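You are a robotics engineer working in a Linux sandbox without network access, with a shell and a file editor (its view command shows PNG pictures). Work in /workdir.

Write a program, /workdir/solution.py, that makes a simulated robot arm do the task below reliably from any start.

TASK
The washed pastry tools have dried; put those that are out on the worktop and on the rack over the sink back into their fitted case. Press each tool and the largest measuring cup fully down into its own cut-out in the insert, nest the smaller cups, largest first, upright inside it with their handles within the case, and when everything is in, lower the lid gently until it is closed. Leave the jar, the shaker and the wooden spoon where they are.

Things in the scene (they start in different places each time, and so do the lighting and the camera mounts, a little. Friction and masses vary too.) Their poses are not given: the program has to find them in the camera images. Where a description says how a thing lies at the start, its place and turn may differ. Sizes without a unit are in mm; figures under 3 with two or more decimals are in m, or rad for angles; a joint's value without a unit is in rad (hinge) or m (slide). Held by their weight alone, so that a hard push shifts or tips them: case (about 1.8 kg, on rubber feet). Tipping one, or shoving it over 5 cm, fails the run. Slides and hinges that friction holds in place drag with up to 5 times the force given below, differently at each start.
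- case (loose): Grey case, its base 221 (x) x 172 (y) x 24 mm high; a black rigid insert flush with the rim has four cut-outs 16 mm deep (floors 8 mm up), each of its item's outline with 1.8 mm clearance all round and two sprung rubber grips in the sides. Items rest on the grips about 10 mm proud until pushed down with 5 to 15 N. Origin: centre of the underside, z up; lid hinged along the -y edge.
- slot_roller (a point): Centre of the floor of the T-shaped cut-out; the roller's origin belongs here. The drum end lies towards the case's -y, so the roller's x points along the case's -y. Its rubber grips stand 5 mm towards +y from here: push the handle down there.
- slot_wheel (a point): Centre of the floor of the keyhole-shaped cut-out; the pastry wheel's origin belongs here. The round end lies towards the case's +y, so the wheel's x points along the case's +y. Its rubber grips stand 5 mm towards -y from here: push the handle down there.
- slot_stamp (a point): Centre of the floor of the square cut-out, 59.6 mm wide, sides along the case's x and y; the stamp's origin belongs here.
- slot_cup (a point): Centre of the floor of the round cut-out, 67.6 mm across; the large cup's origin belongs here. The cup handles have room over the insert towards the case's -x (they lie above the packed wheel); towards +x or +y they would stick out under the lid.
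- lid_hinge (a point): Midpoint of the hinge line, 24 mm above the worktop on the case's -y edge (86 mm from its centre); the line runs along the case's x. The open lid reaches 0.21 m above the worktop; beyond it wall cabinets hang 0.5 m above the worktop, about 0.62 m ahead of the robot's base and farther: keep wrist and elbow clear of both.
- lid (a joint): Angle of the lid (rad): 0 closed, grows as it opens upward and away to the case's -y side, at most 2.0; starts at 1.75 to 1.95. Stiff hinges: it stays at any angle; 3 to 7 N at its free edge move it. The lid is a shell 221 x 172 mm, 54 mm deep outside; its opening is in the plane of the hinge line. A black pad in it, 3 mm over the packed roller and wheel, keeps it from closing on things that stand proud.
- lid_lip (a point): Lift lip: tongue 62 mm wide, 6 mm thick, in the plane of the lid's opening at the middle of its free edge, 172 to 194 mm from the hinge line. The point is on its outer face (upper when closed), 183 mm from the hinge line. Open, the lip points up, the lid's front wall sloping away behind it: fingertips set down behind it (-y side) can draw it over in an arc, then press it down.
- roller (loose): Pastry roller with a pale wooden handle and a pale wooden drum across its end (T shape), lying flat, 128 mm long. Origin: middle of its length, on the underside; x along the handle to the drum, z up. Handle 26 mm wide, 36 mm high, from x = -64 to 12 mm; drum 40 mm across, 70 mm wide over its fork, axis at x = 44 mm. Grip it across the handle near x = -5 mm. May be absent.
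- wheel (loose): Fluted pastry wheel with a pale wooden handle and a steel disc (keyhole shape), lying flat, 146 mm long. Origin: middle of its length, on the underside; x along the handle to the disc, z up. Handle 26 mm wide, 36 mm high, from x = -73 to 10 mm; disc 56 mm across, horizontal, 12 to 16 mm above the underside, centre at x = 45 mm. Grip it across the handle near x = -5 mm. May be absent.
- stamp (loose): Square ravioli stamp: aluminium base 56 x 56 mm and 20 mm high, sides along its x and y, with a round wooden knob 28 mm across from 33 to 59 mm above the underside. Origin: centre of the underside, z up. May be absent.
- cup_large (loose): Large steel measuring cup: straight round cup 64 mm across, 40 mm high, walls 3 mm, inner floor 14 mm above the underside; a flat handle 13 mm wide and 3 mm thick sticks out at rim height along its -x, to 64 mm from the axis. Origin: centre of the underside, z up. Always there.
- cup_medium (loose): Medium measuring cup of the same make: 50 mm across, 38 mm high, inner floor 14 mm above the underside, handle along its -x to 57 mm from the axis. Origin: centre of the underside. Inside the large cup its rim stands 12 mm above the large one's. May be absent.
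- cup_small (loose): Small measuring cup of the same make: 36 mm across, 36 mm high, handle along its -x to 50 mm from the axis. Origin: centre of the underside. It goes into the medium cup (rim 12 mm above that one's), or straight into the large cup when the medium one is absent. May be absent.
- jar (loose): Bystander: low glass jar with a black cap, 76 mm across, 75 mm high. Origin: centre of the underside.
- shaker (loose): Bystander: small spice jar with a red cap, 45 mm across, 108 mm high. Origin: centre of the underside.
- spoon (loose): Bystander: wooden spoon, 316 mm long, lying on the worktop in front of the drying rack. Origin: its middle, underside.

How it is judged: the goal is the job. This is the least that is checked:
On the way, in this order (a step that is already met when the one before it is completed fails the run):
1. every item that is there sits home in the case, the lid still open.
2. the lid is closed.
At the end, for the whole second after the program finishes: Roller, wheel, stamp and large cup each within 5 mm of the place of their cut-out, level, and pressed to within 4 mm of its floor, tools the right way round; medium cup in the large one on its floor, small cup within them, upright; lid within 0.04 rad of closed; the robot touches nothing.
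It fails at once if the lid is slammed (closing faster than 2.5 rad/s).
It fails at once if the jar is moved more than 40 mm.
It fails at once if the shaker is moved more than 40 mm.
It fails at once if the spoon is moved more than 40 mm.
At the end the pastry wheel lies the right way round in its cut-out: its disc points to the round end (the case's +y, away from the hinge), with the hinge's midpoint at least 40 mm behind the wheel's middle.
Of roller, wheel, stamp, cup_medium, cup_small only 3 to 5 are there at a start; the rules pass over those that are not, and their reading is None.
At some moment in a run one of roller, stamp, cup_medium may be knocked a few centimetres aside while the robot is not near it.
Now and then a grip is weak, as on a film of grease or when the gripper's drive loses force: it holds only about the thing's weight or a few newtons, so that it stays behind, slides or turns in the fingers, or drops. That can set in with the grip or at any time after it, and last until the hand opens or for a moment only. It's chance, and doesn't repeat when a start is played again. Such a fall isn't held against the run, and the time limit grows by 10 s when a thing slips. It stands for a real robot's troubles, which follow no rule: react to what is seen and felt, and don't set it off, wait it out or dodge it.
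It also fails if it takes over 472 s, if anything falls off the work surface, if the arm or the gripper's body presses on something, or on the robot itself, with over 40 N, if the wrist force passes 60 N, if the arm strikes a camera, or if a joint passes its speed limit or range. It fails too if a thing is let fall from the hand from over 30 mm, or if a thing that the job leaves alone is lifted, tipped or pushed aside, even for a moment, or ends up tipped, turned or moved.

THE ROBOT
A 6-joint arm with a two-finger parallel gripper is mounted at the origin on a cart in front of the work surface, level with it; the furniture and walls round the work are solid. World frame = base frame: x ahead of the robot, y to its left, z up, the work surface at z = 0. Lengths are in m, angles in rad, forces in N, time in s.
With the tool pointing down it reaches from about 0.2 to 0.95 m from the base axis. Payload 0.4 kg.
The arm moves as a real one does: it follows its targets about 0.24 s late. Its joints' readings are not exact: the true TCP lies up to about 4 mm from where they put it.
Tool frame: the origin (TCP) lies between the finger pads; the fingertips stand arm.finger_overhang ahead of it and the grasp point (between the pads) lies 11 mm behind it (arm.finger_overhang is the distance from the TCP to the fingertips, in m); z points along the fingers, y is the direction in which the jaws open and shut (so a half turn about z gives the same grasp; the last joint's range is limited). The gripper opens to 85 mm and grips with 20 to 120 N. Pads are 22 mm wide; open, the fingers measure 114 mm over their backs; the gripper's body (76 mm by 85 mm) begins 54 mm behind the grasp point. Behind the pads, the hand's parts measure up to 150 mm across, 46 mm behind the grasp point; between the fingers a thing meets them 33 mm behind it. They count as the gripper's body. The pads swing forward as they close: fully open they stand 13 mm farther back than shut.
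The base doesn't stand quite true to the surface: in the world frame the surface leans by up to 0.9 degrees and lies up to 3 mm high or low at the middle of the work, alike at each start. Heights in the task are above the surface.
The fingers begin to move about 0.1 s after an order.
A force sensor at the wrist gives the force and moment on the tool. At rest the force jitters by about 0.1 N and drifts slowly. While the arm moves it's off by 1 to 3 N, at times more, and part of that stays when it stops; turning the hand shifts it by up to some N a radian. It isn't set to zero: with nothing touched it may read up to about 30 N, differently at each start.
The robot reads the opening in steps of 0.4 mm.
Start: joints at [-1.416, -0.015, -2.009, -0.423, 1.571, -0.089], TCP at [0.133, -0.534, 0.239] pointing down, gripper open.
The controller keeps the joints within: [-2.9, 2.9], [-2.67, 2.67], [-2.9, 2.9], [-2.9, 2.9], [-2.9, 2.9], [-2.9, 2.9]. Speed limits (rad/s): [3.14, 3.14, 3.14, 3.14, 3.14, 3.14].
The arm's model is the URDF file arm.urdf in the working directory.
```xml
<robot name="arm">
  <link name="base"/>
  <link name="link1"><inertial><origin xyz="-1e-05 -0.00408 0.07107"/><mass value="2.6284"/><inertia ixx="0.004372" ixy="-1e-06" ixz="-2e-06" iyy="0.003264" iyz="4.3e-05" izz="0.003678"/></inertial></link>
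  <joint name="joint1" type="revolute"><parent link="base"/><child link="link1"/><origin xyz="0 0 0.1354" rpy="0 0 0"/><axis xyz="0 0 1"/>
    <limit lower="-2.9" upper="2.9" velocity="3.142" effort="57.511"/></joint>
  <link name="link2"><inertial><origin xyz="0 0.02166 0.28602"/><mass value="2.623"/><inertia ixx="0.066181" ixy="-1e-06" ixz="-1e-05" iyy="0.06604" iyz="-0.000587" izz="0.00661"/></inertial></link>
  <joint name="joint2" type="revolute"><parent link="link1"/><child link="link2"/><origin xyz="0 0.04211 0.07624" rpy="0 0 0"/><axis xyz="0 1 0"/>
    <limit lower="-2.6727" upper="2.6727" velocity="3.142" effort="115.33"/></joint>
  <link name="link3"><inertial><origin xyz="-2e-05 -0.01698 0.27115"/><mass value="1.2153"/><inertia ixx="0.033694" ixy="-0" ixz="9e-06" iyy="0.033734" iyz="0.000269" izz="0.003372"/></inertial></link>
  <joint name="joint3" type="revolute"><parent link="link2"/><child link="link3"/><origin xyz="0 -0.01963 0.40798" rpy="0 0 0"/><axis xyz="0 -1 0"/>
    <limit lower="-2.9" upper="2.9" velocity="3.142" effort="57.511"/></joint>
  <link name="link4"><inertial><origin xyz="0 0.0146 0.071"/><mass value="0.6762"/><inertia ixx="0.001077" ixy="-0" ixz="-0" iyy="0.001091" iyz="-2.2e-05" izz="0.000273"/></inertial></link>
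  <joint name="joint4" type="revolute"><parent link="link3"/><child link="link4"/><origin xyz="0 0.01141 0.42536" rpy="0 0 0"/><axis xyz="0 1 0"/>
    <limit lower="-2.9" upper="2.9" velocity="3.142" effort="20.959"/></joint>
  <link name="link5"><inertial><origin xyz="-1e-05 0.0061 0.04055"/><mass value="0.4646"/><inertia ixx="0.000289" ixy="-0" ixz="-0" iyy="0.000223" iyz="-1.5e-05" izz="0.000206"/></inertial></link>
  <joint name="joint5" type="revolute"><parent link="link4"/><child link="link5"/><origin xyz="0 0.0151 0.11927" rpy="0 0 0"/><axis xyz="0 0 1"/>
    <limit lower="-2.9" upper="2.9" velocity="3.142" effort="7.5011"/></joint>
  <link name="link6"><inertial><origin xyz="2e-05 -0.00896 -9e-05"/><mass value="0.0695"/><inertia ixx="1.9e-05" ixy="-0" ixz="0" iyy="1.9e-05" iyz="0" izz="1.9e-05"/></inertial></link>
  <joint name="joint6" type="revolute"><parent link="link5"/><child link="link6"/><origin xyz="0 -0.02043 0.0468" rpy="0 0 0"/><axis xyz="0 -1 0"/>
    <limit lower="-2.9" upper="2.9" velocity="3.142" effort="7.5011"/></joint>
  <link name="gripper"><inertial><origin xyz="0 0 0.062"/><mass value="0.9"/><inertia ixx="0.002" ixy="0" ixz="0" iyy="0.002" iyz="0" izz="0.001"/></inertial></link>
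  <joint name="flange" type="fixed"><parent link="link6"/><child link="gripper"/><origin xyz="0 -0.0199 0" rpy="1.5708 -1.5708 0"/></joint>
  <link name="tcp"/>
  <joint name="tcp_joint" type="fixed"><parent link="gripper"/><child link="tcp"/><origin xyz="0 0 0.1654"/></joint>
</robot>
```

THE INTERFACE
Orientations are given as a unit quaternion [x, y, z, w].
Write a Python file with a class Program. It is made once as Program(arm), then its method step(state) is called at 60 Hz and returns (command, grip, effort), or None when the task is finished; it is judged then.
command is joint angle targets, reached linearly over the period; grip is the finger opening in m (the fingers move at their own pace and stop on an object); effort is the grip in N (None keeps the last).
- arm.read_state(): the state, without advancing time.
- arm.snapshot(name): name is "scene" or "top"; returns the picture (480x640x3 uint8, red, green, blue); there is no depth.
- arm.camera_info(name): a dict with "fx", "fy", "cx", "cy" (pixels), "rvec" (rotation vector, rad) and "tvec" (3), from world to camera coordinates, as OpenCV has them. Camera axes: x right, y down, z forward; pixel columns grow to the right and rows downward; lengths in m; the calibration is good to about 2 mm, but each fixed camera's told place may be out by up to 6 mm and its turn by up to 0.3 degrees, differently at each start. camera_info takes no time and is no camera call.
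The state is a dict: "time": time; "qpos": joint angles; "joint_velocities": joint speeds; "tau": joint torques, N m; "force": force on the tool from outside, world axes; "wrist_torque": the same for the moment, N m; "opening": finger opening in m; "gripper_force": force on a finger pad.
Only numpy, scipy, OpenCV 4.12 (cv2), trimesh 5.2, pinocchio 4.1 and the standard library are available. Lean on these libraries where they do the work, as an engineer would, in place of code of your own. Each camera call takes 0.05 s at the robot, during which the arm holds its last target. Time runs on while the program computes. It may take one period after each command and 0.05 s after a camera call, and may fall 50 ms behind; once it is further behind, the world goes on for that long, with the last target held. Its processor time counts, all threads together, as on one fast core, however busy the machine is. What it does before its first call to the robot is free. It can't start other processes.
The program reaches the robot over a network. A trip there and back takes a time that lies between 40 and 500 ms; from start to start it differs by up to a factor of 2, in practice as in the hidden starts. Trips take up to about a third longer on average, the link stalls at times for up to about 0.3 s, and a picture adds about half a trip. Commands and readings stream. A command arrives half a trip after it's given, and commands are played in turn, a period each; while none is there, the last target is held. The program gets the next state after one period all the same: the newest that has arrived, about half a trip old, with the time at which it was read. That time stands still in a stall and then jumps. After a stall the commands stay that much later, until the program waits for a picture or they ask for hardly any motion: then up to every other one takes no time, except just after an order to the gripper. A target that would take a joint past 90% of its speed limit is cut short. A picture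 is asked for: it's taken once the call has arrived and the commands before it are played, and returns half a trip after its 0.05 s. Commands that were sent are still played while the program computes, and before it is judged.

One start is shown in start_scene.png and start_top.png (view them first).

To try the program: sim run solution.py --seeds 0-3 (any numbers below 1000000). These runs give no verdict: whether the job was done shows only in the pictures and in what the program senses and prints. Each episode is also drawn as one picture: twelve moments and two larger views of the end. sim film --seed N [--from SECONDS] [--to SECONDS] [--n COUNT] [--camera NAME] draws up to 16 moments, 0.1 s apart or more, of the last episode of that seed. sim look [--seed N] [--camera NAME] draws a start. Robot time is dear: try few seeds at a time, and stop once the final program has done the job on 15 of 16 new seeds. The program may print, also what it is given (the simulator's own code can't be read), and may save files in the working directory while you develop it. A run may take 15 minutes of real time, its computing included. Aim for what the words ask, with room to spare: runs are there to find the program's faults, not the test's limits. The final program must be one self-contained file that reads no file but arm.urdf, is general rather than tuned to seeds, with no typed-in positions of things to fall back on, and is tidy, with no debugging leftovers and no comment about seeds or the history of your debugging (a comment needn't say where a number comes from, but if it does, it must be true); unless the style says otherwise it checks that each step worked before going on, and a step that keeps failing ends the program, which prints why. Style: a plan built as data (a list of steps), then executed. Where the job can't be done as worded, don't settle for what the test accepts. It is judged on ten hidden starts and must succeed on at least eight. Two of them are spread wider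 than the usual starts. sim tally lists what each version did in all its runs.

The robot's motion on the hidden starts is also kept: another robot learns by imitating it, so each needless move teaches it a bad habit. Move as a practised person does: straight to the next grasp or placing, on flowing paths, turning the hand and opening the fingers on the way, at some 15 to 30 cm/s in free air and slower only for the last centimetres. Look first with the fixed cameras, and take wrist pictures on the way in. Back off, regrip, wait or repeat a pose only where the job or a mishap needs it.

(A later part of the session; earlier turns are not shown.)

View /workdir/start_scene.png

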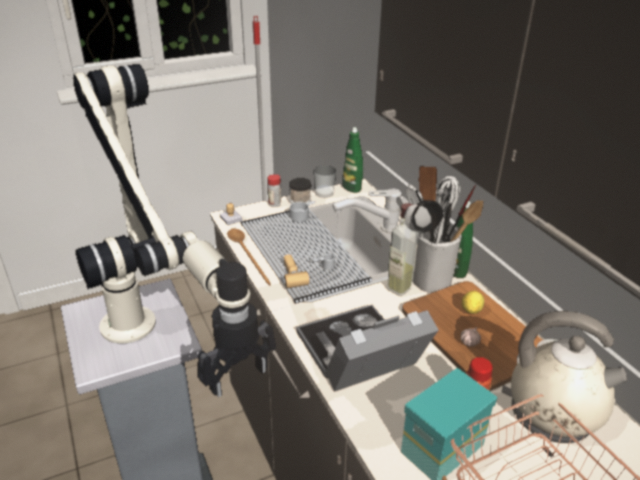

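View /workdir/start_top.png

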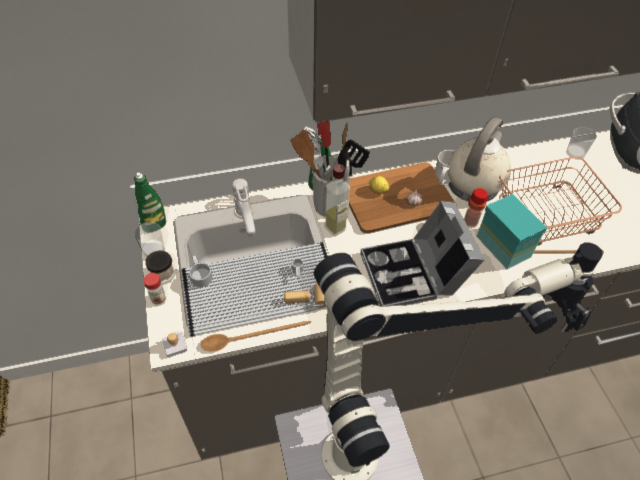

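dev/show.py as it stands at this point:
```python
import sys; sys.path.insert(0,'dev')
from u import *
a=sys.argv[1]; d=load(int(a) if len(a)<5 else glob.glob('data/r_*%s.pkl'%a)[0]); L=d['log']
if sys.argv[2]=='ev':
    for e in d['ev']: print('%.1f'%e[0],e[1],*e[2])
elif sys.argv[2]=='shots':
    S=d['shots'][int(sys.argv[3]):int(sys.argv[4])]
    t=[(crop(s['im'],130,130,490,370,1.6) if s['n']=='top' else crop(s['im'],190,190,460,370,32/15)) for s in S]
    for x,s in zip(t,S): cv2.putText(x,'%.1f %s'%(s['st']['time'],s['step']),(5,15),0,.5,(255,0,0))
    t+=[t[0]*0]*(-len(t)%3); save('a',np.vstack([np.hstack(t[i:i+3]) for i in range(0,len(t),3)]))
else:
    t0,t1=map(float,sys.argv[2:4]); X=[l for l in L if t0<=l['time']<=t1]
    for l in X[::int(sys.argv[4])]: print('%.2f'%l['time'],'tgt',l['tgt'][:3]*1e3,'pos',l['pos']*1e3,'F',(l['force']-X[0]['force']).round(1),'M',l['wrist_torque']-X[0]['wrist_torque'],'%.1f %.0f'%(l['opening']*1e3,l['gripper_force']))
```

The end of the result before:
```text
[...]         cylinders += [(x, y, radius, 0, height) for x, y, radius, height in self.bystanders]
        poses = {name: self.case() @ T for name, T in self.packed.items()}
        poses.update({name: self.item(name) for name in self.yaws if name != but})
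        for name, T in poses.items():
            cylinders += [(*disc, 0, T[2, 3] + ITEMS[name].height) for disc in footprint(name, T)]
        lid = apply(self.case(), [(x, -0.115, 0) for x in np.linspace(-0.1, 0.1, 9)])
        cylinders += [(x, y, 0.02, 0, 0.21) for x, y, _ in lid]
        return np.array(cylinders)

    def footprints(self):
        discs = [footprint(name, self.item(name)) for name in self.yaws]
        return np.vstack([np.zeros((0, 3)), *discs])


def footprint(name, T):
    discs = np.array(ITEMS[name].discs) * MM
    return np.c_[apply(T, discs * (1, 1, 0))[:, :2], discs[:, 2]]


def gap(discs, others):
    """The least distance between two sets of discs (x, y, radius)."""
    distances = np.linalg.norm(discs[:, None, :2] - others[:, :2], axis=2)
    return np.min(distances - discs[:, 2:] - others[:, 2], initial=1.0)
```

```bash
cd /workdir && python3 dev/show.py -1 ev | cut -c1-200; sim tally
```

```text
0.0 0 step make_plan None
0.0 0 step survey None
1.4 94 wrist top 0.8927236497402191 [ 0.99 -0.88]
1.4 94 wrist scene 0.9011344313621521 [-0.83 -2.29]
1.4 94 case 0.9429152607917786 [0.56 0.45] 0.003857341732252273
1.4 94 measured roller [582.29  41.86  15.04] [(0.92, 3.707), (0.91, 3.733)]
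1.4 94 measured wheel [484.78 281.44  15.01] [(0.95, 1.642), (0.95, 1.612)]
1.4 94 measured stamp [414.26 392.01   0.13] [(0.97, 0.445), (0.9, 0.408)]
1.4 94 measured cup_large [521.23 144.06  15.07] [(0.95, 4.766), (0.92, 4.704)]
1.4 94 measured cup_medium [558.64 274.79  14.9 ] [(0.93, 3.115), (0.91, 3.105)]
1.4 94 measured cup_small [515.45 -61.63  15.16] [(0.94, 5.801), (0.88, 5.81)]
1.4 94 case [ 0.51 -0.28 -0.  ] -0.29614265826774777 1.9142725351148953 [0.06 0.19] [('roller', 0.92), ('wheel', 0.95), ('stamp', 0.94), ('cup_large', 0.93), ('cup_medium', 0.92), ('cup_small', 0.92)]
1.4 94 step make_plan None
1.4 94 step check wheel
1.4 94 step grasp wheel
1.4 94 grasp wheel [ 0.49  0.28  0.04 -1.51  0.  ] -1.8669389850626443
7.6 293 wrist top 0.8870768845081329 [ 0.51 -1.18]
7.6 293 case 0.9462769329547882 [-0.02  0.01] 0.0008645123720524284
8.2 300 gripped 24.339 71.85099363327026
8.2 300 held [-1.17  0.   -9.57] [-1.17 -2.53 -9.57]
8.2 300 step carry wheel
10.8 456 wrist scene 0.8770845532417297 [0.57 0.77]
10.8 456 wrist top 0.9279433488845825 [-0.06  0.14]
10.8 456 inhand 0.7735680341720581 0.8154892325401306 -0.26136457861658974
10.8 456 step seat wheel
15.6 682 pressed wheel 1.127063229482514 [-2.37 -0.01 19.39] 6.54630869474429
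15.6 682 home [1.73 3.75 1.15]
15.9 698 step check roller
15.9 698 still stamp top 0.9661466777324677 0.9664327800273895 [0.05 0.02]
15.9 698 still roller top 0.9232021272182465 0.9232072830200195 [0.03 0.09]
15.9 698 still cup_medium top 0.9414365589618683 0.9258846342563629 [-0.06 -0.07]
15.9 698 step grasp roller
15.9 698 grasp roller [ 0.59  0.04  0.04 -2.56  0.  ] -1.8660744726905918
18.9 847 wrist top 0.8559463620185852 [-0.25  0.09]
18.9 847 case 0.8375544250011444 [-0.09 -0.16] -0.0006147631471406512
19.5 854 gripped 24.339 71.83576226234436
19.5 854 held [ 0.92  0.   -8.52] [ 0.92  0.04 -8.53]
19.5 854 step carry roller
21.2 955 inhand 0.7945524156093597 0.8010897040367126 -0.011439703559455318
21.2 955 step seat roller
35.8 1800 pressed roller -0.3759190999497383 [ 3.67  1.31 18.66] 13.100064540383011
35.8 1800 MISHAP
35.8 1800 step let_go roller
36.0 1816 step push_home roller
41.5 2141 pushed roller 0.8175772509577892 19.472049999896537
42.0 2176 step make_plan None
42.0 2176 step check stamp
42.0 2176 still stamp top 0.966108113527298 0.9664327800273895 [0.05 0.02]
42.0 2176 still cup_medium top 0.9416181743144989 0.9258846342563629 [-0.06 -0.07]
42.0 2176 step grasp stamp
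42.0 2176 grasp stamp [ 0.41  0.39  0.04 -1.93  0.  ] -2.6520873992351808
46.0 2380 wrist top 0.8992446064949036 [ 0.12 -0.39]
46.0 2380 case 0.8842405378818512 [0.06 0.1 ] -0.0008243607249600049
46.6 2387 gripped 25.935 68.57953190803528
46.6 2387 held [ 0.87  0.   -8.67] [ 0.87 -0.54 -8.67]
46.6 2387 step carry stamp
49.6 2567 inhand 0.8307157158851624 0.8267231583595276 0.07738326420822725
49.6 2567 step seat stamp
52.2 2690 BLOCKED -0.6527590699516445
61.1 3227 MISHAP
61.1 3227 step let_go stamp
61.4 3243 step push_home stamp
75.5 4088 pushed stamp 15.963153854363421 15.049045086004236
76.0 4123 MISHAP
76.0 4123 step find_again stamp
78.3 4260 wrist top 0.9078445434570312 [-0.62  0.03]
78.3 4260 wrist scene 0.8879131972789764 [ 0.05 -0.13]
78.3 4260 case 0.783309280872345 [0.09 0.05] 0.0004478686651339103
78.3 4260 measured cup_large [519.62 143.2   15.07] [(0.94, 4.766), (0.92, 4.707)]
78.3 4260 measured cup_medium [556.86 274.2   14.92] [(0.94, 3.115), (0.92, 3.114)]
78.3 4260 measured cup_small [514.3  -62.77  15.06] [(0.94, 5.806), (0.88, 5.84)]
78.3 4260 again [('cup_large', 0.93, array([0.52, 0.14, 0.01])), ('cup_medium', 0.93, array([0.56, 0.27, 0.01])), ('cup_small', 0.92, array([ 0.51, -0.06,  0.01]))]
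78.3 4260 measured stamp [ 566.81 -312.21   24.  ] [(0.94, 1.302), (0.0, 1.31)]
78.3 4260 again [('stamp', 0.87, array([ 0.57, -0.31,  0.02]))]
78.3 4260 step make_plan None
78.3 4260 step check stamp
78.3 4260 still stamp top 0.9407743513584137 0.9405786693096161 [-0.01 -0.  ]
78.3 4260 still cup_medium top 0.9398675858974457 0.9400672018527985 [-0.07 -0.05]
78.3 4260 step grasp stamp
78.3 4260 grasp stamp [ 0.57 -0.31  0.07 -2.63  0.  ] -2.6524638912950067
83.2 4419 wrist top 0.9200789034366608 [ 0.23 -0.09]
83.2 4419 case 0.0 [0. 0.] 0.0
83.9 4426 gripped 25.935 68.61146092414856
83.9 4426 held [-1.07  0.   -8.73] [-1.07 -1.51 -8.74]
83.9 4426 step carry stamp
84.8 4482 inhand 0.8043382465839386 0.8019826710224152 0.08737669106083104
84.8 4482 step seat stamp
88.2 4657 pressed stamp 10.859339019889433 [-29.38  14.45  43.46] 1.4914266675435246
88.2 4657 MISHAP
88.2 4657 step let_go stamp
version 1, dev/probe0.py: 1 runs, on seeds 0; peak wrist force 0 N, highest fall 0 mm, largest shift of a thing to be left alone 0 mm
version 2, dev/probe1.py: 1 runs, on seeds 0; peak wrist force 2 N, highest fall 0 mm, largest shift of a thing to be left alone 0 mm
version 3, dev/probe2.py: 10 runs, on seeds 1-10; peak wrist force 2 N, highest fall 0 mm, largest shift of a thing to be left alone 0 mm
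version 4, dev/probe3.py: 24 runs, on seeds 11-34; peak wrist force 1 N, highest fall 0 mm, largest shift of a thing to be left alone 0 mm
version 5, dev/sol_dev.py: 1 runs, on seeds 0; peak wrist force 34 N, highest fall 0 mm, largest shift of a thing to be left alone 0 mm
version 6, dev/sol_dev.py: 2 runs, on seeds 0-1; peak wrist force 49 N, highest fall 0 mm, largest shift of a thing to be left alone 0 mm
version 7, dev/sol_dev.py: 4 runs, on seeds 2-5; peak wrist force 37 N, highest fall 0 mm, largest shift of a thing to be left alone 0 mm
version 8, dev/sol_dev.py: 4 runs, on seeds 2-5; peak wrist force 43 N, highest fall 13 mm, largest shift of a thing to be left alone 0 mm
version 9, dev/sol_inject.py: 1 runs, on seeds 0; peak wrist force 6 N, highest fall 0 mm, largest shift of a thing to be left alone 0 mm
version 10, dev/sol_inject.py: 1 runs, on seeds 0; peak wrist force 60 N, highest fall 0 mm, largest shift of a thing to be left alone 0 mm
The program as it stands hasn't run.
```

```bash
cd /workdir && python3 dev/show.py -1 85.6 89 5 | cut -c1-170; echo; python3 dev/show.py -1 12 16 6 | cut -c1-170;  echo; python3 dev/show.py -1 22 28 8 | cut -c1-170
```

```text
85.61 tgt [ 574.11 -267.23  124.32] pos [ 580.67 -245.41  128.6 ] F [0. 0. 0.] M [0. 0. 0.] 25.9 69
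85.69 tgt [ 569.43 -282.56  121.32] pos [ 580.73 -245.27  128.63] F [ 0.1 -0.1 -0.1] M [0.01 0.   0.  ] 25.9 69
85.78 tgt [ 564.73 -297.95  118.16] pos [ 580.76 -245.18  128.62] F [ 0.1  0.1 -0.1] M [ 0.03  0.   -0.01] 25.9 69
85.86 tgt [ 560.77 -310.92  114.18] pos [ 580.65 -245.71  128.61] F [ 0.3  0.6 -0.4] M [ 0.04 -0.02 -0.  ] 25.9 69
85.94 tgt [ 558.41 -318.66  108.45] pos [ 578.31 -251.6   128.05] F [ 0.6  0.4 -0.1] M [ 0.07 -0.02 -0.  ] 25.9 69
86.03 tgt [ 557.62 -321.23  100.97] pos [ 574.08 -262.1   124.88] F [ 0.1  1.3 -0. ] M [ 0.07  0.02 -0.  ] 25.9 69
86.11 tgt [ 557.55 -321.47   92.72] pos [ 569.65 -276.13  121.58] F [-0.6  1.3 -2.1] M [ 0.06  0.   -0.  ] 25.9 69
86.19 tgt [ 557.55 -321.47   84.44] pos [ 565.54 -291.55  118.8 ] F [ 0.1  0.8 -0.1] M [ 0.01 -0.01 -0.01] 25.9 69
86.28 tgt [ 557.55 -321.47   77.  ] pos [ 560.92 -306.91  115.3 ] F [1.3 1.2 0. ] M [ 0.03 -0.01 -0.01] 25.9 69
86.36 tgt [ 557.55 -321.47   72.02] pos [ 558.02 -316.72  110.19] F [0.7 0.3 1.1] M [0.01 0.   0.02] 25.9 69
86.44 tgt [ 557.55 -321.47   70.  ] pos [ 557.42 -320.83  103.67] F [-0.7 -0.3  1. ] M [-0.04  0.02 -0.02] 25.9 69
86.53 tgt [ 557.55 -321.47   69.69] pos [ 558.64 -322.6    97.4 ] F [-0.1 -0.2  0.5] M [-0.01 -0.01 -0.01] 25.9 69
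86.61 tgt [ 557.55 -321.47   69.29] pos [ 558.9  -322.67   89.47] F [0.7 0.1 0.6] M [ 0.01 -0.01 -0.01] 25.9 69
86.69 tgt [ 557.55 -321.47   67.45] pos [ 558.33 -322.2    81.24] F [ 0.1  0.4 -0.5] M [-0.01  0.02 -0.  ] 25.9 69
86.78 tgt [ 557.55 -321.47   66.05] pos [ 557.86 -321.85   75.2 ] F [-0.3  0.7 -0.9] M [ 0.02  0.02 -0.02] 25.9 69
86.86 tgt [ 557.55 -321.47   65.27] pos [ 557.68 -321.7    72.  ] F [-0.6  0.4 -0. ] M [ 0.02  0.   -0.  ] 25.9 69
86.94 tgt [ 557.55 -321.47   64.83] pos [ 557.75 -321.69   70.86] F [-0.   0.   0.2] M [ 0.01  0.01 -0.02] 25.9 69
87.03 tgt [ 557.55 -321.47   64.59] pos [ 557.89 -321.78   70.11] F [-0.3 -0.   0.3] M [ 0.    0.   -0.02] 25.9 69
87.11 tgt [ 557.55 -321.47   64.46] pos [ 557.83 -321.69   68.53] F [0.1 0.5 0.3] M [0.01 0.   0.  ] 25.9 69
87.19 tgt [ 557.55 -321.47   64.23] pos [ 557.64 -321.56   66.91] F [ 0.  -0.1 -0.2] M [ 0.   -0.01 -0.01] 25.9 69
87.28 tgt [ 557.55 -321.47   63.59] pos [ 557.58 -321.51   65.87] F [-0.   0.5  0. ] M [ 0.02  0.   -0.  ] 25.9 69
87.36 tgt [ 557.55 -321.47   62.9 ] pos [ 557.57 -321.51   65.25] F [-0.2  0.4 -0.1] M [0.02 0.   0.01] 25.9 69
87.44 tgt [ 557.55 -321.47   61.9 ] pos [ 557.58 -321.51   64.88] F [-0.3  0.1 -0.3] M [ 0.02 -0.01 -0.01] 25.9 69
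87.53 tgt [ 557.55 -321.47   59.24] pos [ 557.58 -321.51   64.65] F [-0.3  0.1 -0.1] M [ 0.    0.02 -0.  ] 25.9 69
87.61 tgt [ 557.55 -321.47   55.5 ] pos [ 557.67 -321.56   64.49] F [-0.2  0.1  0.4] M [0.04 0.04 0.01] 25.9 69
87.69 tgt [ 557.55 -321.47   52.33] pos [ 557.78 -321.73   64.22] F [-0.8  0.1  1.8] M [0.02 0.13 0.03] 25.9 69
87.78 tgt [ 557.55 -321.47   51.46] pos [ 558.02 -321.93   64.09] F [-1.7  0.3  3.8] M [0.08 0.24 0.04] 25.9 69
87.86 tgt [ 557.55 -321.47   51.19] pos [ 558.48 -322.25   63.87] F [-3.7  0.8  8.5] M [0.33 0.55 0.05] 25.9 70
87.94 tgt [ 557.55 -321.47   50.98] pos [ 558.91 -322.78   63.47] F [-16.4   7.2  24.7] M [1.65 2.88 0.31] 25.9 72
88.03 tgt [ 557.55 -321.47   50.86] pos [ 559.1  -323.2    63.02] F [-29.4  13.7  40. ] M [3.11 5.31 0.5 ] 25.9 73
88.11 tgt [ 557.55 -321.47   50.79] pos [ 559.92 -323.61   62.81] F [-24.5  11.7  38.4] M [2.62 4.35 0.46] 25.9 73
88.19 tgt [ 557.55 -321.47   50.76] pos [ 560.34 -323.88   62.66] F [-27.   13.4  39.9] M [2.91 4.77 0.49] 25.9 73

12.01 tgt [ 521.84 -201.77  112.05] pos [ 522.32 -200.14  112.34] F [0. 0. 0.] M [0. 0. 0.] 24.3 71
12.11 tgt [ 519.38 -209.79  110.5 ] pos [ 522.33 -200.15  112.34] F [0.  0.1 0.1] M [ 0.   -0.02 -0.02] 24.3 71
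12.21 tgt [ 514.58 -225.37  107.49] pos [ 522.32 -200.16  112.35] F [-0.2  0.1  0.2] M [-0.01  0.01 -0.01] 24.3 71
12.31 tgt [ 508.86 -243.99  103.88] pos [ 522.32 -200.17  112.36] F [-0.1  0.2  0.2] M [ 0.01 -0.01 -0.01] 24.3 71
12.41 tgt [ 503.5  -261.4    99.78] pos [ 522.24 -200.39  112.06] F [-0.4  0.4  0.2] M [ 0.   -0.01 -0.02] 24.3 71
12.51 tgt [ 500.03 -272.69   93.61] pos [ 521.01 -204.11  110.65] F [-0.3  1.6  0. ] M [ 0.02 -0.01 -0.01] 24.3 71
12.61 tgt [ 498.92 -276.3    84.83] pos [ 517.19 -217.33  108.44] F [-0.2  1.7  0.6] M [ 0.03 -0.01 -0.02] 24.3 71
12.71 tgt [ 498.85 -276.54   74.91] pos [ 511.91 -234.77  105.3 ] F [-0.2 -0.6  0.8] M [ 0.01 -0.04 -0.  ] 24.3 71
12.81 tgt [ 498.85 -276.54   65.13] pos [ 505.91 -253.38  101.53] F [-0.4  0.5  0.6] M [-0. -0. -0.] 24.3 71
12.91 tgt [ 498.85 -276.54   57.52] pos [ 501.13 -268.43   96.4 ] F [ 0.  -0.8  0.4] M [-0.05 -0.03  0.  ] 24.3 71
13.01 tgt [ 498.85 -276.54   54.11] pos [ 499.73 -274.96   89.2 ] F [ 0.1 -1.   0.6] M [-0.02  0.01 -0.01] 24.3 71
13.11 tgt [ 498.85 -276.54   53.6 ] pos [ 500.6  -277.53   81.38] F [0.3 0.2 0.8] M [-0.04 -0.02  0.  ] 24.3 71
13.21 tgt [ 498.85 -276.54   52.93] pos [ 500.19 -277.42   71.27] F [ 0.4 -0.4  0.5] M [-0.01 -0.02 -0.01] 24.3 71
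13.31 tgt [ 498.85 -276.54   50.7 ] pos [ 499.49 -276.89   62.22] F [ 0.1 -0.  -0.2] M [ 0.01 -0.01 -0.01] 24.3 71
13.41 tgt [ 498.85 -276.54   49.43] pos [ 499.1  -276.61   56.83] F [0.  0.3 0. ] M [-0.01 -0.01 -0.01] 24.3 71
13.51 tgt [ 498.85 -276.54   48.81] pos [ 499.11 -276.57   54.87] F [-0.2  0.4  0.4] M [ 0.02 -0.01 -0.01] 24.3 71
13.61 tgt [ 498.85 -276.54   48.5 ] pos [ 499.29 -276.68   53.98] F [0.1 0.1 0.6] M [-0.  0.  0.] 24.3 71
13.71 tgt [ 498.85 -276.54   48.35] pos [ 499.14 -276.59   52.  ] F [-0.1 -0.1  0.4] M [-0.   -0.02 -0.02] 24.3 71
13.81 tgt [ 498.85 -276.54   47.89] pos [ 498.96 -276.47   50.31] F [-0.2 -0.   0.6] M [-0.01 -0.   -0.  ] 24.3 71
13.91 tgt [ 498.85 -276.54   47.07] pos [ 498.95 -276.46   49.37] F [-0.1  0.1  0.7] M [ 0.02  0.   -0.  ] 24.3 71
14.01 tgt [ 498.85 -276.54   46.14] pos [ 498.94 -276.45   48.83] F [-0.2  0.2  0.7] M [-0.   -0.01  0.  ] 24.3 71
14.11 tgt [ 498.85 -276.54   43.14] pos [ 498.94 -276.44   48.54] F [-0.1  0.3  0.7] M [ 0.   -0.02 -0.  ] 24.3 71
14.21 tgt [ 498.85 -276.54   38.65] pos [ 498.99 -276.46   48.21] F [-0.1  0.2  1.2] M [0.04 0.01 0.01] 24.3 71
14.31 tgt [ 498.85 -276.54   35.56] pos [ 499.19 -276.48   47.68] F [0.3 0.  0.7] M [-0.02 -0.1   0.  ] 24.3 71
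14.41 tgt [ 498.85 -276.54   35.23] pos [ 499.21 -276.37   46.71] F [ 0.6 -0.3  0.8] M [-0.04 -0.09  0.01] 24.3 71
14.51 tgt [ 498.85 -276.54   35.08] pos [ 499.73 -276.49   44.9 ] F [ 0.7 -0.1  3.4] M [-0.05 -0.11 -0.  ] 24.3 72
14.61 tgt [ 498.85 -276.54   35.  ] pos [ 500.91 -276.69   42.51] F [-3.   2.1 12.6] M [0.46 0.54 0.  ] 24.3 73
14.71 tgt [ 498.85 -276.54   34.96] pos [ 501.34 -276.91   40.16] F [-1.   0.2  8.9] M [ 0.01  0.22 -0.02] 24.3 72
14.81 tgt [ 498.85 -276.54   34.94] pos [ 501.41 -277.05   38.78] F [-0.7  0.4 10.4] M [0.17 0.2  0.  ] 24.3 72
14.91 tgt [ 498.85 -276.54   34.86] pos [ 501.27 -277.26   38.04] F [-1.4  0.4 12.2] M [ 0.48  0.16 -0.02] 24.3 73
15.01 tgt [ 498.85 -276.54   34.67] pos [ 501.32 -277.3    37.85] F [-1.6  0.4 13. ] M [ 0.49  0.2  -0.01] 24.3 73
15.11 tgt [ 498.85 -276.54   34.42] pos [ 501.32 -277.32   37.71] F [-1.1  0.1 12.8] M [0.47 0.14 0.  ] 24.3 73
15.21 tgt [ 498.85 -276.54   34.19] pos [ 501.33 -277.34   37.63] F [-1.6  0.2 14. ] M [ 0.54  0.19 -0.01] 24.3 73
15.31 tgt [ 498.85 -276.54   34.08] pos [ 501.36 -277.36   37.59] F [-2.2  0.6 15.2] M [ 0.63  0.28 -0.01] 24.3 73
15.41 tgt [ 498.85 -276.54   34.02] pos [ 501.32 -277.36   37.34] F [-1.5 -0.3 15.1] M [0.58 0.14 0.  ] 24.3 73
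15.51 tgt [ 498.85 -276.54   33.99] pos [ 501.33 -277.42   37.11] F [-2.  -0.3 16.4] M [ 0.65  0.17 -0.01] 24.3 73
15.61 tgt [ 498.85 -276.54   33.98] pos [ 501.35 -277.47   36.84] F [-2.6 -0.  19.1] M [0.79 0.29 0.01] 24.3 74
15.71 tgt [ 499.03 -276.67   35.21] pos [ 501.55 -277.62   36.7 ] F [-3.   0.7 21.3] M [ 0.95  0.44 -0.  ] 24.3 74
15.81 tgt [ 499.03 -276.67   37.71] pos [ 501.55 -277.62   36.66] F [-3.4  0.6 22.4] M [0.95 0.49 0.01] 24.3 74
15.91 tgt [ 499.03 -276.67   37.71] pos [ 501.55 -277.61   36.64] F [-3.7  1.2 23.1] M [0.99 0.55 0.01] 24.3 74

22.01 tgt [ 458.88 -207.01  109.13] pos [ 465.31 -184.06  112.83] F [0. 0. 0.] M [0. 0. 0.] 24.3 71
22.14 tgt [ 451.36 -231.69  104.27] pos [ 465.22 -184.21  112.88] F [ 0.2 -0.1 -0.1] M [-0.01  0.01 -0.01] 24.3 71
22.27 tgt [ 444.94 -252.72   98.  ] pos [ 464.76 -185.37  112.84] F [0.5 2.  0.3] M [ 0.22 -0.07  0.01] 24.3 71
22.41 tgt [ 442.48 -260.79   87.37] pos [ 460.2  -199.44  110.24] F [ 0.   0.5 -0.3] M [ 0.06 -0.02 -0.  ] 24.3 71
22.54 tgt [ 442.34 -261.25   74.2 ] pos [ 453.63 -221.97  105.91] F [-0.2  0.4 -0.4] M [ 0.02 -0.    0.02] 24.3 71
22.68 tgt [ 442.34 -261.25   61.8 ] pos [ 446.43 -245.22  100.38] F [-0.3 -0.9  0.1] M [-0.  0. -0.] 24.3 71
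22.81 tgt [ 442.34 -261.25   55.31] pos [ 442.7  -258.34   91.42] F [-0.7 -0.5 -0.4] M [-0.01  0.03  0.01] 24.3 71
22.94 tgt [ 442.34 -261.25   54.5 ] pos [ 443.91 -262.23   80.81] F [-0.2  0.1  0.8] M [-0.03 -0.02 -0.  ] 24.3 71
23.07 tgt [ 442.34 -261.25   52.66] pos [ 443.34 -261.79   67.4 ] F [-0.5 -0.6  0.3] M [-0.01  0.01  0.01] 24.3 71
23.21 tgt [ 442.34 -261.25   50.49] pos [ 443.25 -260.49   58.42] F [ 0.   0.7 -0.2] M [ 0.07 -0.05 -0.  ] 24.3 71
23.34 tgt [ 442.34 -261.25   49.64] pos [ 443.02 -260.74   55.64] F [ 0.2 -0.1 -0.1] M [ 0.01  0.02 -0.  ] 24.3 71
23.48 tgt [ 442.34 -261.25   49.31] pos [ 442.96 -261.1    53.92] F [ 0.1 -0.4  0.1] M [-0.01 -0.02  0.01] 24.3 71
23.61 tgt [ 442.34 -261.25   48.91] pos [ 442.57 -261.08   51.43] F [ 0.2 -0.4 -0.4] M [ 0.    0.01 -0.  ] 24.3 71
23.74 tgt [ 442.34 -261.25   47.83] pos [ 442.46 -261.18   50.15] F [ 0.1 -0.2  0.1] M [0.01 0.   0.01] 24.3 71
23.88 tgt [ 442.34 -261.25   46.18] pos [ 442.61 -261.31   49.77] F [ 0.2 -0.2  0.9] M [ 0.01 -0.04 -0.01] 24.3 71
24.01 tgt [ 442.34 -261.25   40.93] pos [ 442.75 -261.37   49.48] F [ 0.1 -0.3  0.9] M [ 0.   -0.04 -0.02] 24.3 71
24.14 tgt [ 442.34 -261.25   36.43] pos [ 443.31 -261.52   49.23] F [-0.1 -0.   5. ] M [0.09 0.1  0.01] 24.3 72
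24.27 tgt [ 442.34 -261.25   35.86] pos [ 443.98 -261.74   48.47] F [ 4.4 -2.8  1. ] M [-0.51 -0.88 -0.01] 24.3 71
24.41 tgt [ 442.34 -261.25   35.59] pos [ 445.22 -261.37   44.89] F [ 3.1 -0.7  8.1] M [-0.03 -0.62  0.  ] 24.3 72
24.54 tgt [ 442.34 -261.25   35.49] pos [ 445.45 -261.9    41.13] F [ 0.9 -0.5 10. ] M [ 0.   -0.21  0.01] 24.3 72
24.68 tgt [ 442.34 -261.25   35.37] pos [ 444.87 -261.62   38.2 ] F [ 6.6 -2.7  5. ] M [-0.54 -1.36  0.01] 24.3 72
24.81 tgt [ 442.34 -261.25   35.11] pos [ 444.47 -261.32   36.76] F [ 7.2 -3.2  4.4] M [-0.61 -1.5  -0.  ] 24.3 72
24.94 tgt [ 442.34 -261.25   34.74] pos [ 444.39 -261.26   36.26] F [ 7.5 -2.6  6.3] M [-0.54 -1.39  0.  ] 24.3 72
25.07 tgt [ 442.34 -261.25   34.62] pos [ 444.46 -261.31   36.21] F [ 6.9 -2.3  8.7] M [-0.47 -1.23  0.02] 24.3 72
25.21 tgt [ 442.34 -261.25   34.58] pos [ 444.68 -261.43   36.19] F [ 6.6 -1.7 10.7] M [-0.29 -1.11 -0.03] 24.3 73
25.34 tgt [ 442.34 -261.25   34.54] pos [ 445.05 -261.57   36.2 ] F [ 5.1 -0.2 13.4] M [-0.01 -0.81 -0.02] 24.3 73
25.48 tgt [ 442.34 -261.25   34.51] pos [ 445.09 -261.57   36.15] F [ 4.5  0.6 15.8] M [ 0.16 -0.59 -0.02] 24.3 73
25.61 tgt [ 442.34 -261.25   34.51] pos [ 445.1  -261.59   36.14] F [ 4.2  0.7 16.9] M [ 0.17 -0.52 -0.01] 24.3 73
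25.74 tgt [ 442.34 -261.25   34.5 ] pos [ 445.11 -261.6    36.14] F [ 4.   0.9 17.6] M [ 0.22 -0.47 -0.01] 24.3 73
25.88 tgt [ 442.34 -261.25   34.49] pos [ 445.1  -261.61   36.12] F [ 3.7  1.1 18. ] M [ 0.23 -0.46 -0.01] 24.3 74
26.01 tgt [ 442.34 -261.25   34.49] pos [ 445.1  -261.61   36.12] F [ 3.7  0.8 18.1] M [ 0.25 -0.45 -0.01] 24.3 73
26.14 tgt [ 442.34 -261.25   34.48] pos [ 445.11 -261.6    36.11] F [ 3.7  0.9 17.9] M [ 0.26 -0.44 -0.01] 24.3 73
26.27 tgt [ 442.34 -261.25   34.48] pos [ 445.12 -261.61   36.13] F [ 3.5  0.9 18.1] M [ 0.26 -0.42 -0.02] 24.3 74
26.41 tgt [ 442.34 -261.25   34.48] pos [ 445.13 -261.6    36.13] F [ 3.6  1.  18.1] M [ 0.27 -0.41 -0.03] 24.3 73
26.54 tgt [ 442.34 -261.25   34.48] pos [ 445.12 -261.61   36.13] F [ 3.6  1.  18.2] M [ 0.27 -0.41 -0.01] 24.3 73
26.68 tgt [ 442.34 -261.25   34.48] pos [ 445.13 -261.6    36.14] F [ 3.5  0.9 18.1] M [ 0.24 -0.42 -0.02] 24.3 74
26.81 tgt [ 442.34 -261.25   34.48] pos [ 445.12 -261.6    36.12] F [ 3.5  0.8 18.1] M [ 0.26 -0.43  0.  ] 24.3 73
26.94 tgt [ 442.34 -261.25   34.48] pos [ 445.13 -261.61   36.14] F [ 3.4  1.  18. ] M [ 0.25 -0.39 -0.  ] 24.3 73
27.07 tgt [ 442.34 -261.25   34.48] pos [ 445.12 -261.6    36.13] F [ 3.5  0.8 18. ] M [ 0.26 -0.4  -0.01] 24.3 74
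27.21 tgt [ 442.34 -261.25   34.48] pos [ 445.12 -261.61   36.13] F [ 3.4  1.  18. ] M [ 0.26 -0.42 -0.02] 24.3 73
27.34 tgt [ 442.34 -261.25   34.48] pos [ 445.12 -261.6    36.13] F [ 3.8  1.  18. ] M [ 0.26 -0.44  0.  ] 24.3 73
27.48 tgt [ 442.34 -261.25   34.48] pos [ 445.14 -261.62   36.15] F [ 3.5  1.1 18. ] M [ 0.26 -0.4  -0.02] 24.3 74
27.61 tgt [ 442.34 -261.25   34.48] pos [ 445.13 -261.61   36.14] F [ 3.6  1.  18.1] M [ 0.25 -0.42 -0.01] 24.3 73
27.74 tgt [ 442.34 -261.25   34.48] pos [ 445.13 -261.59   36.13] F [ 3.6  1.  17.9] M [ 0.26 -0.41 -0.  ] 24.3 73
27.88 tgt [ 442.34 -261.25   34.48] pos [ 445.13 -261.6    36.13] F [ 3.5  0.9 18.1] M [ 0.28 -0.42 -0.02] 24.3 74
```

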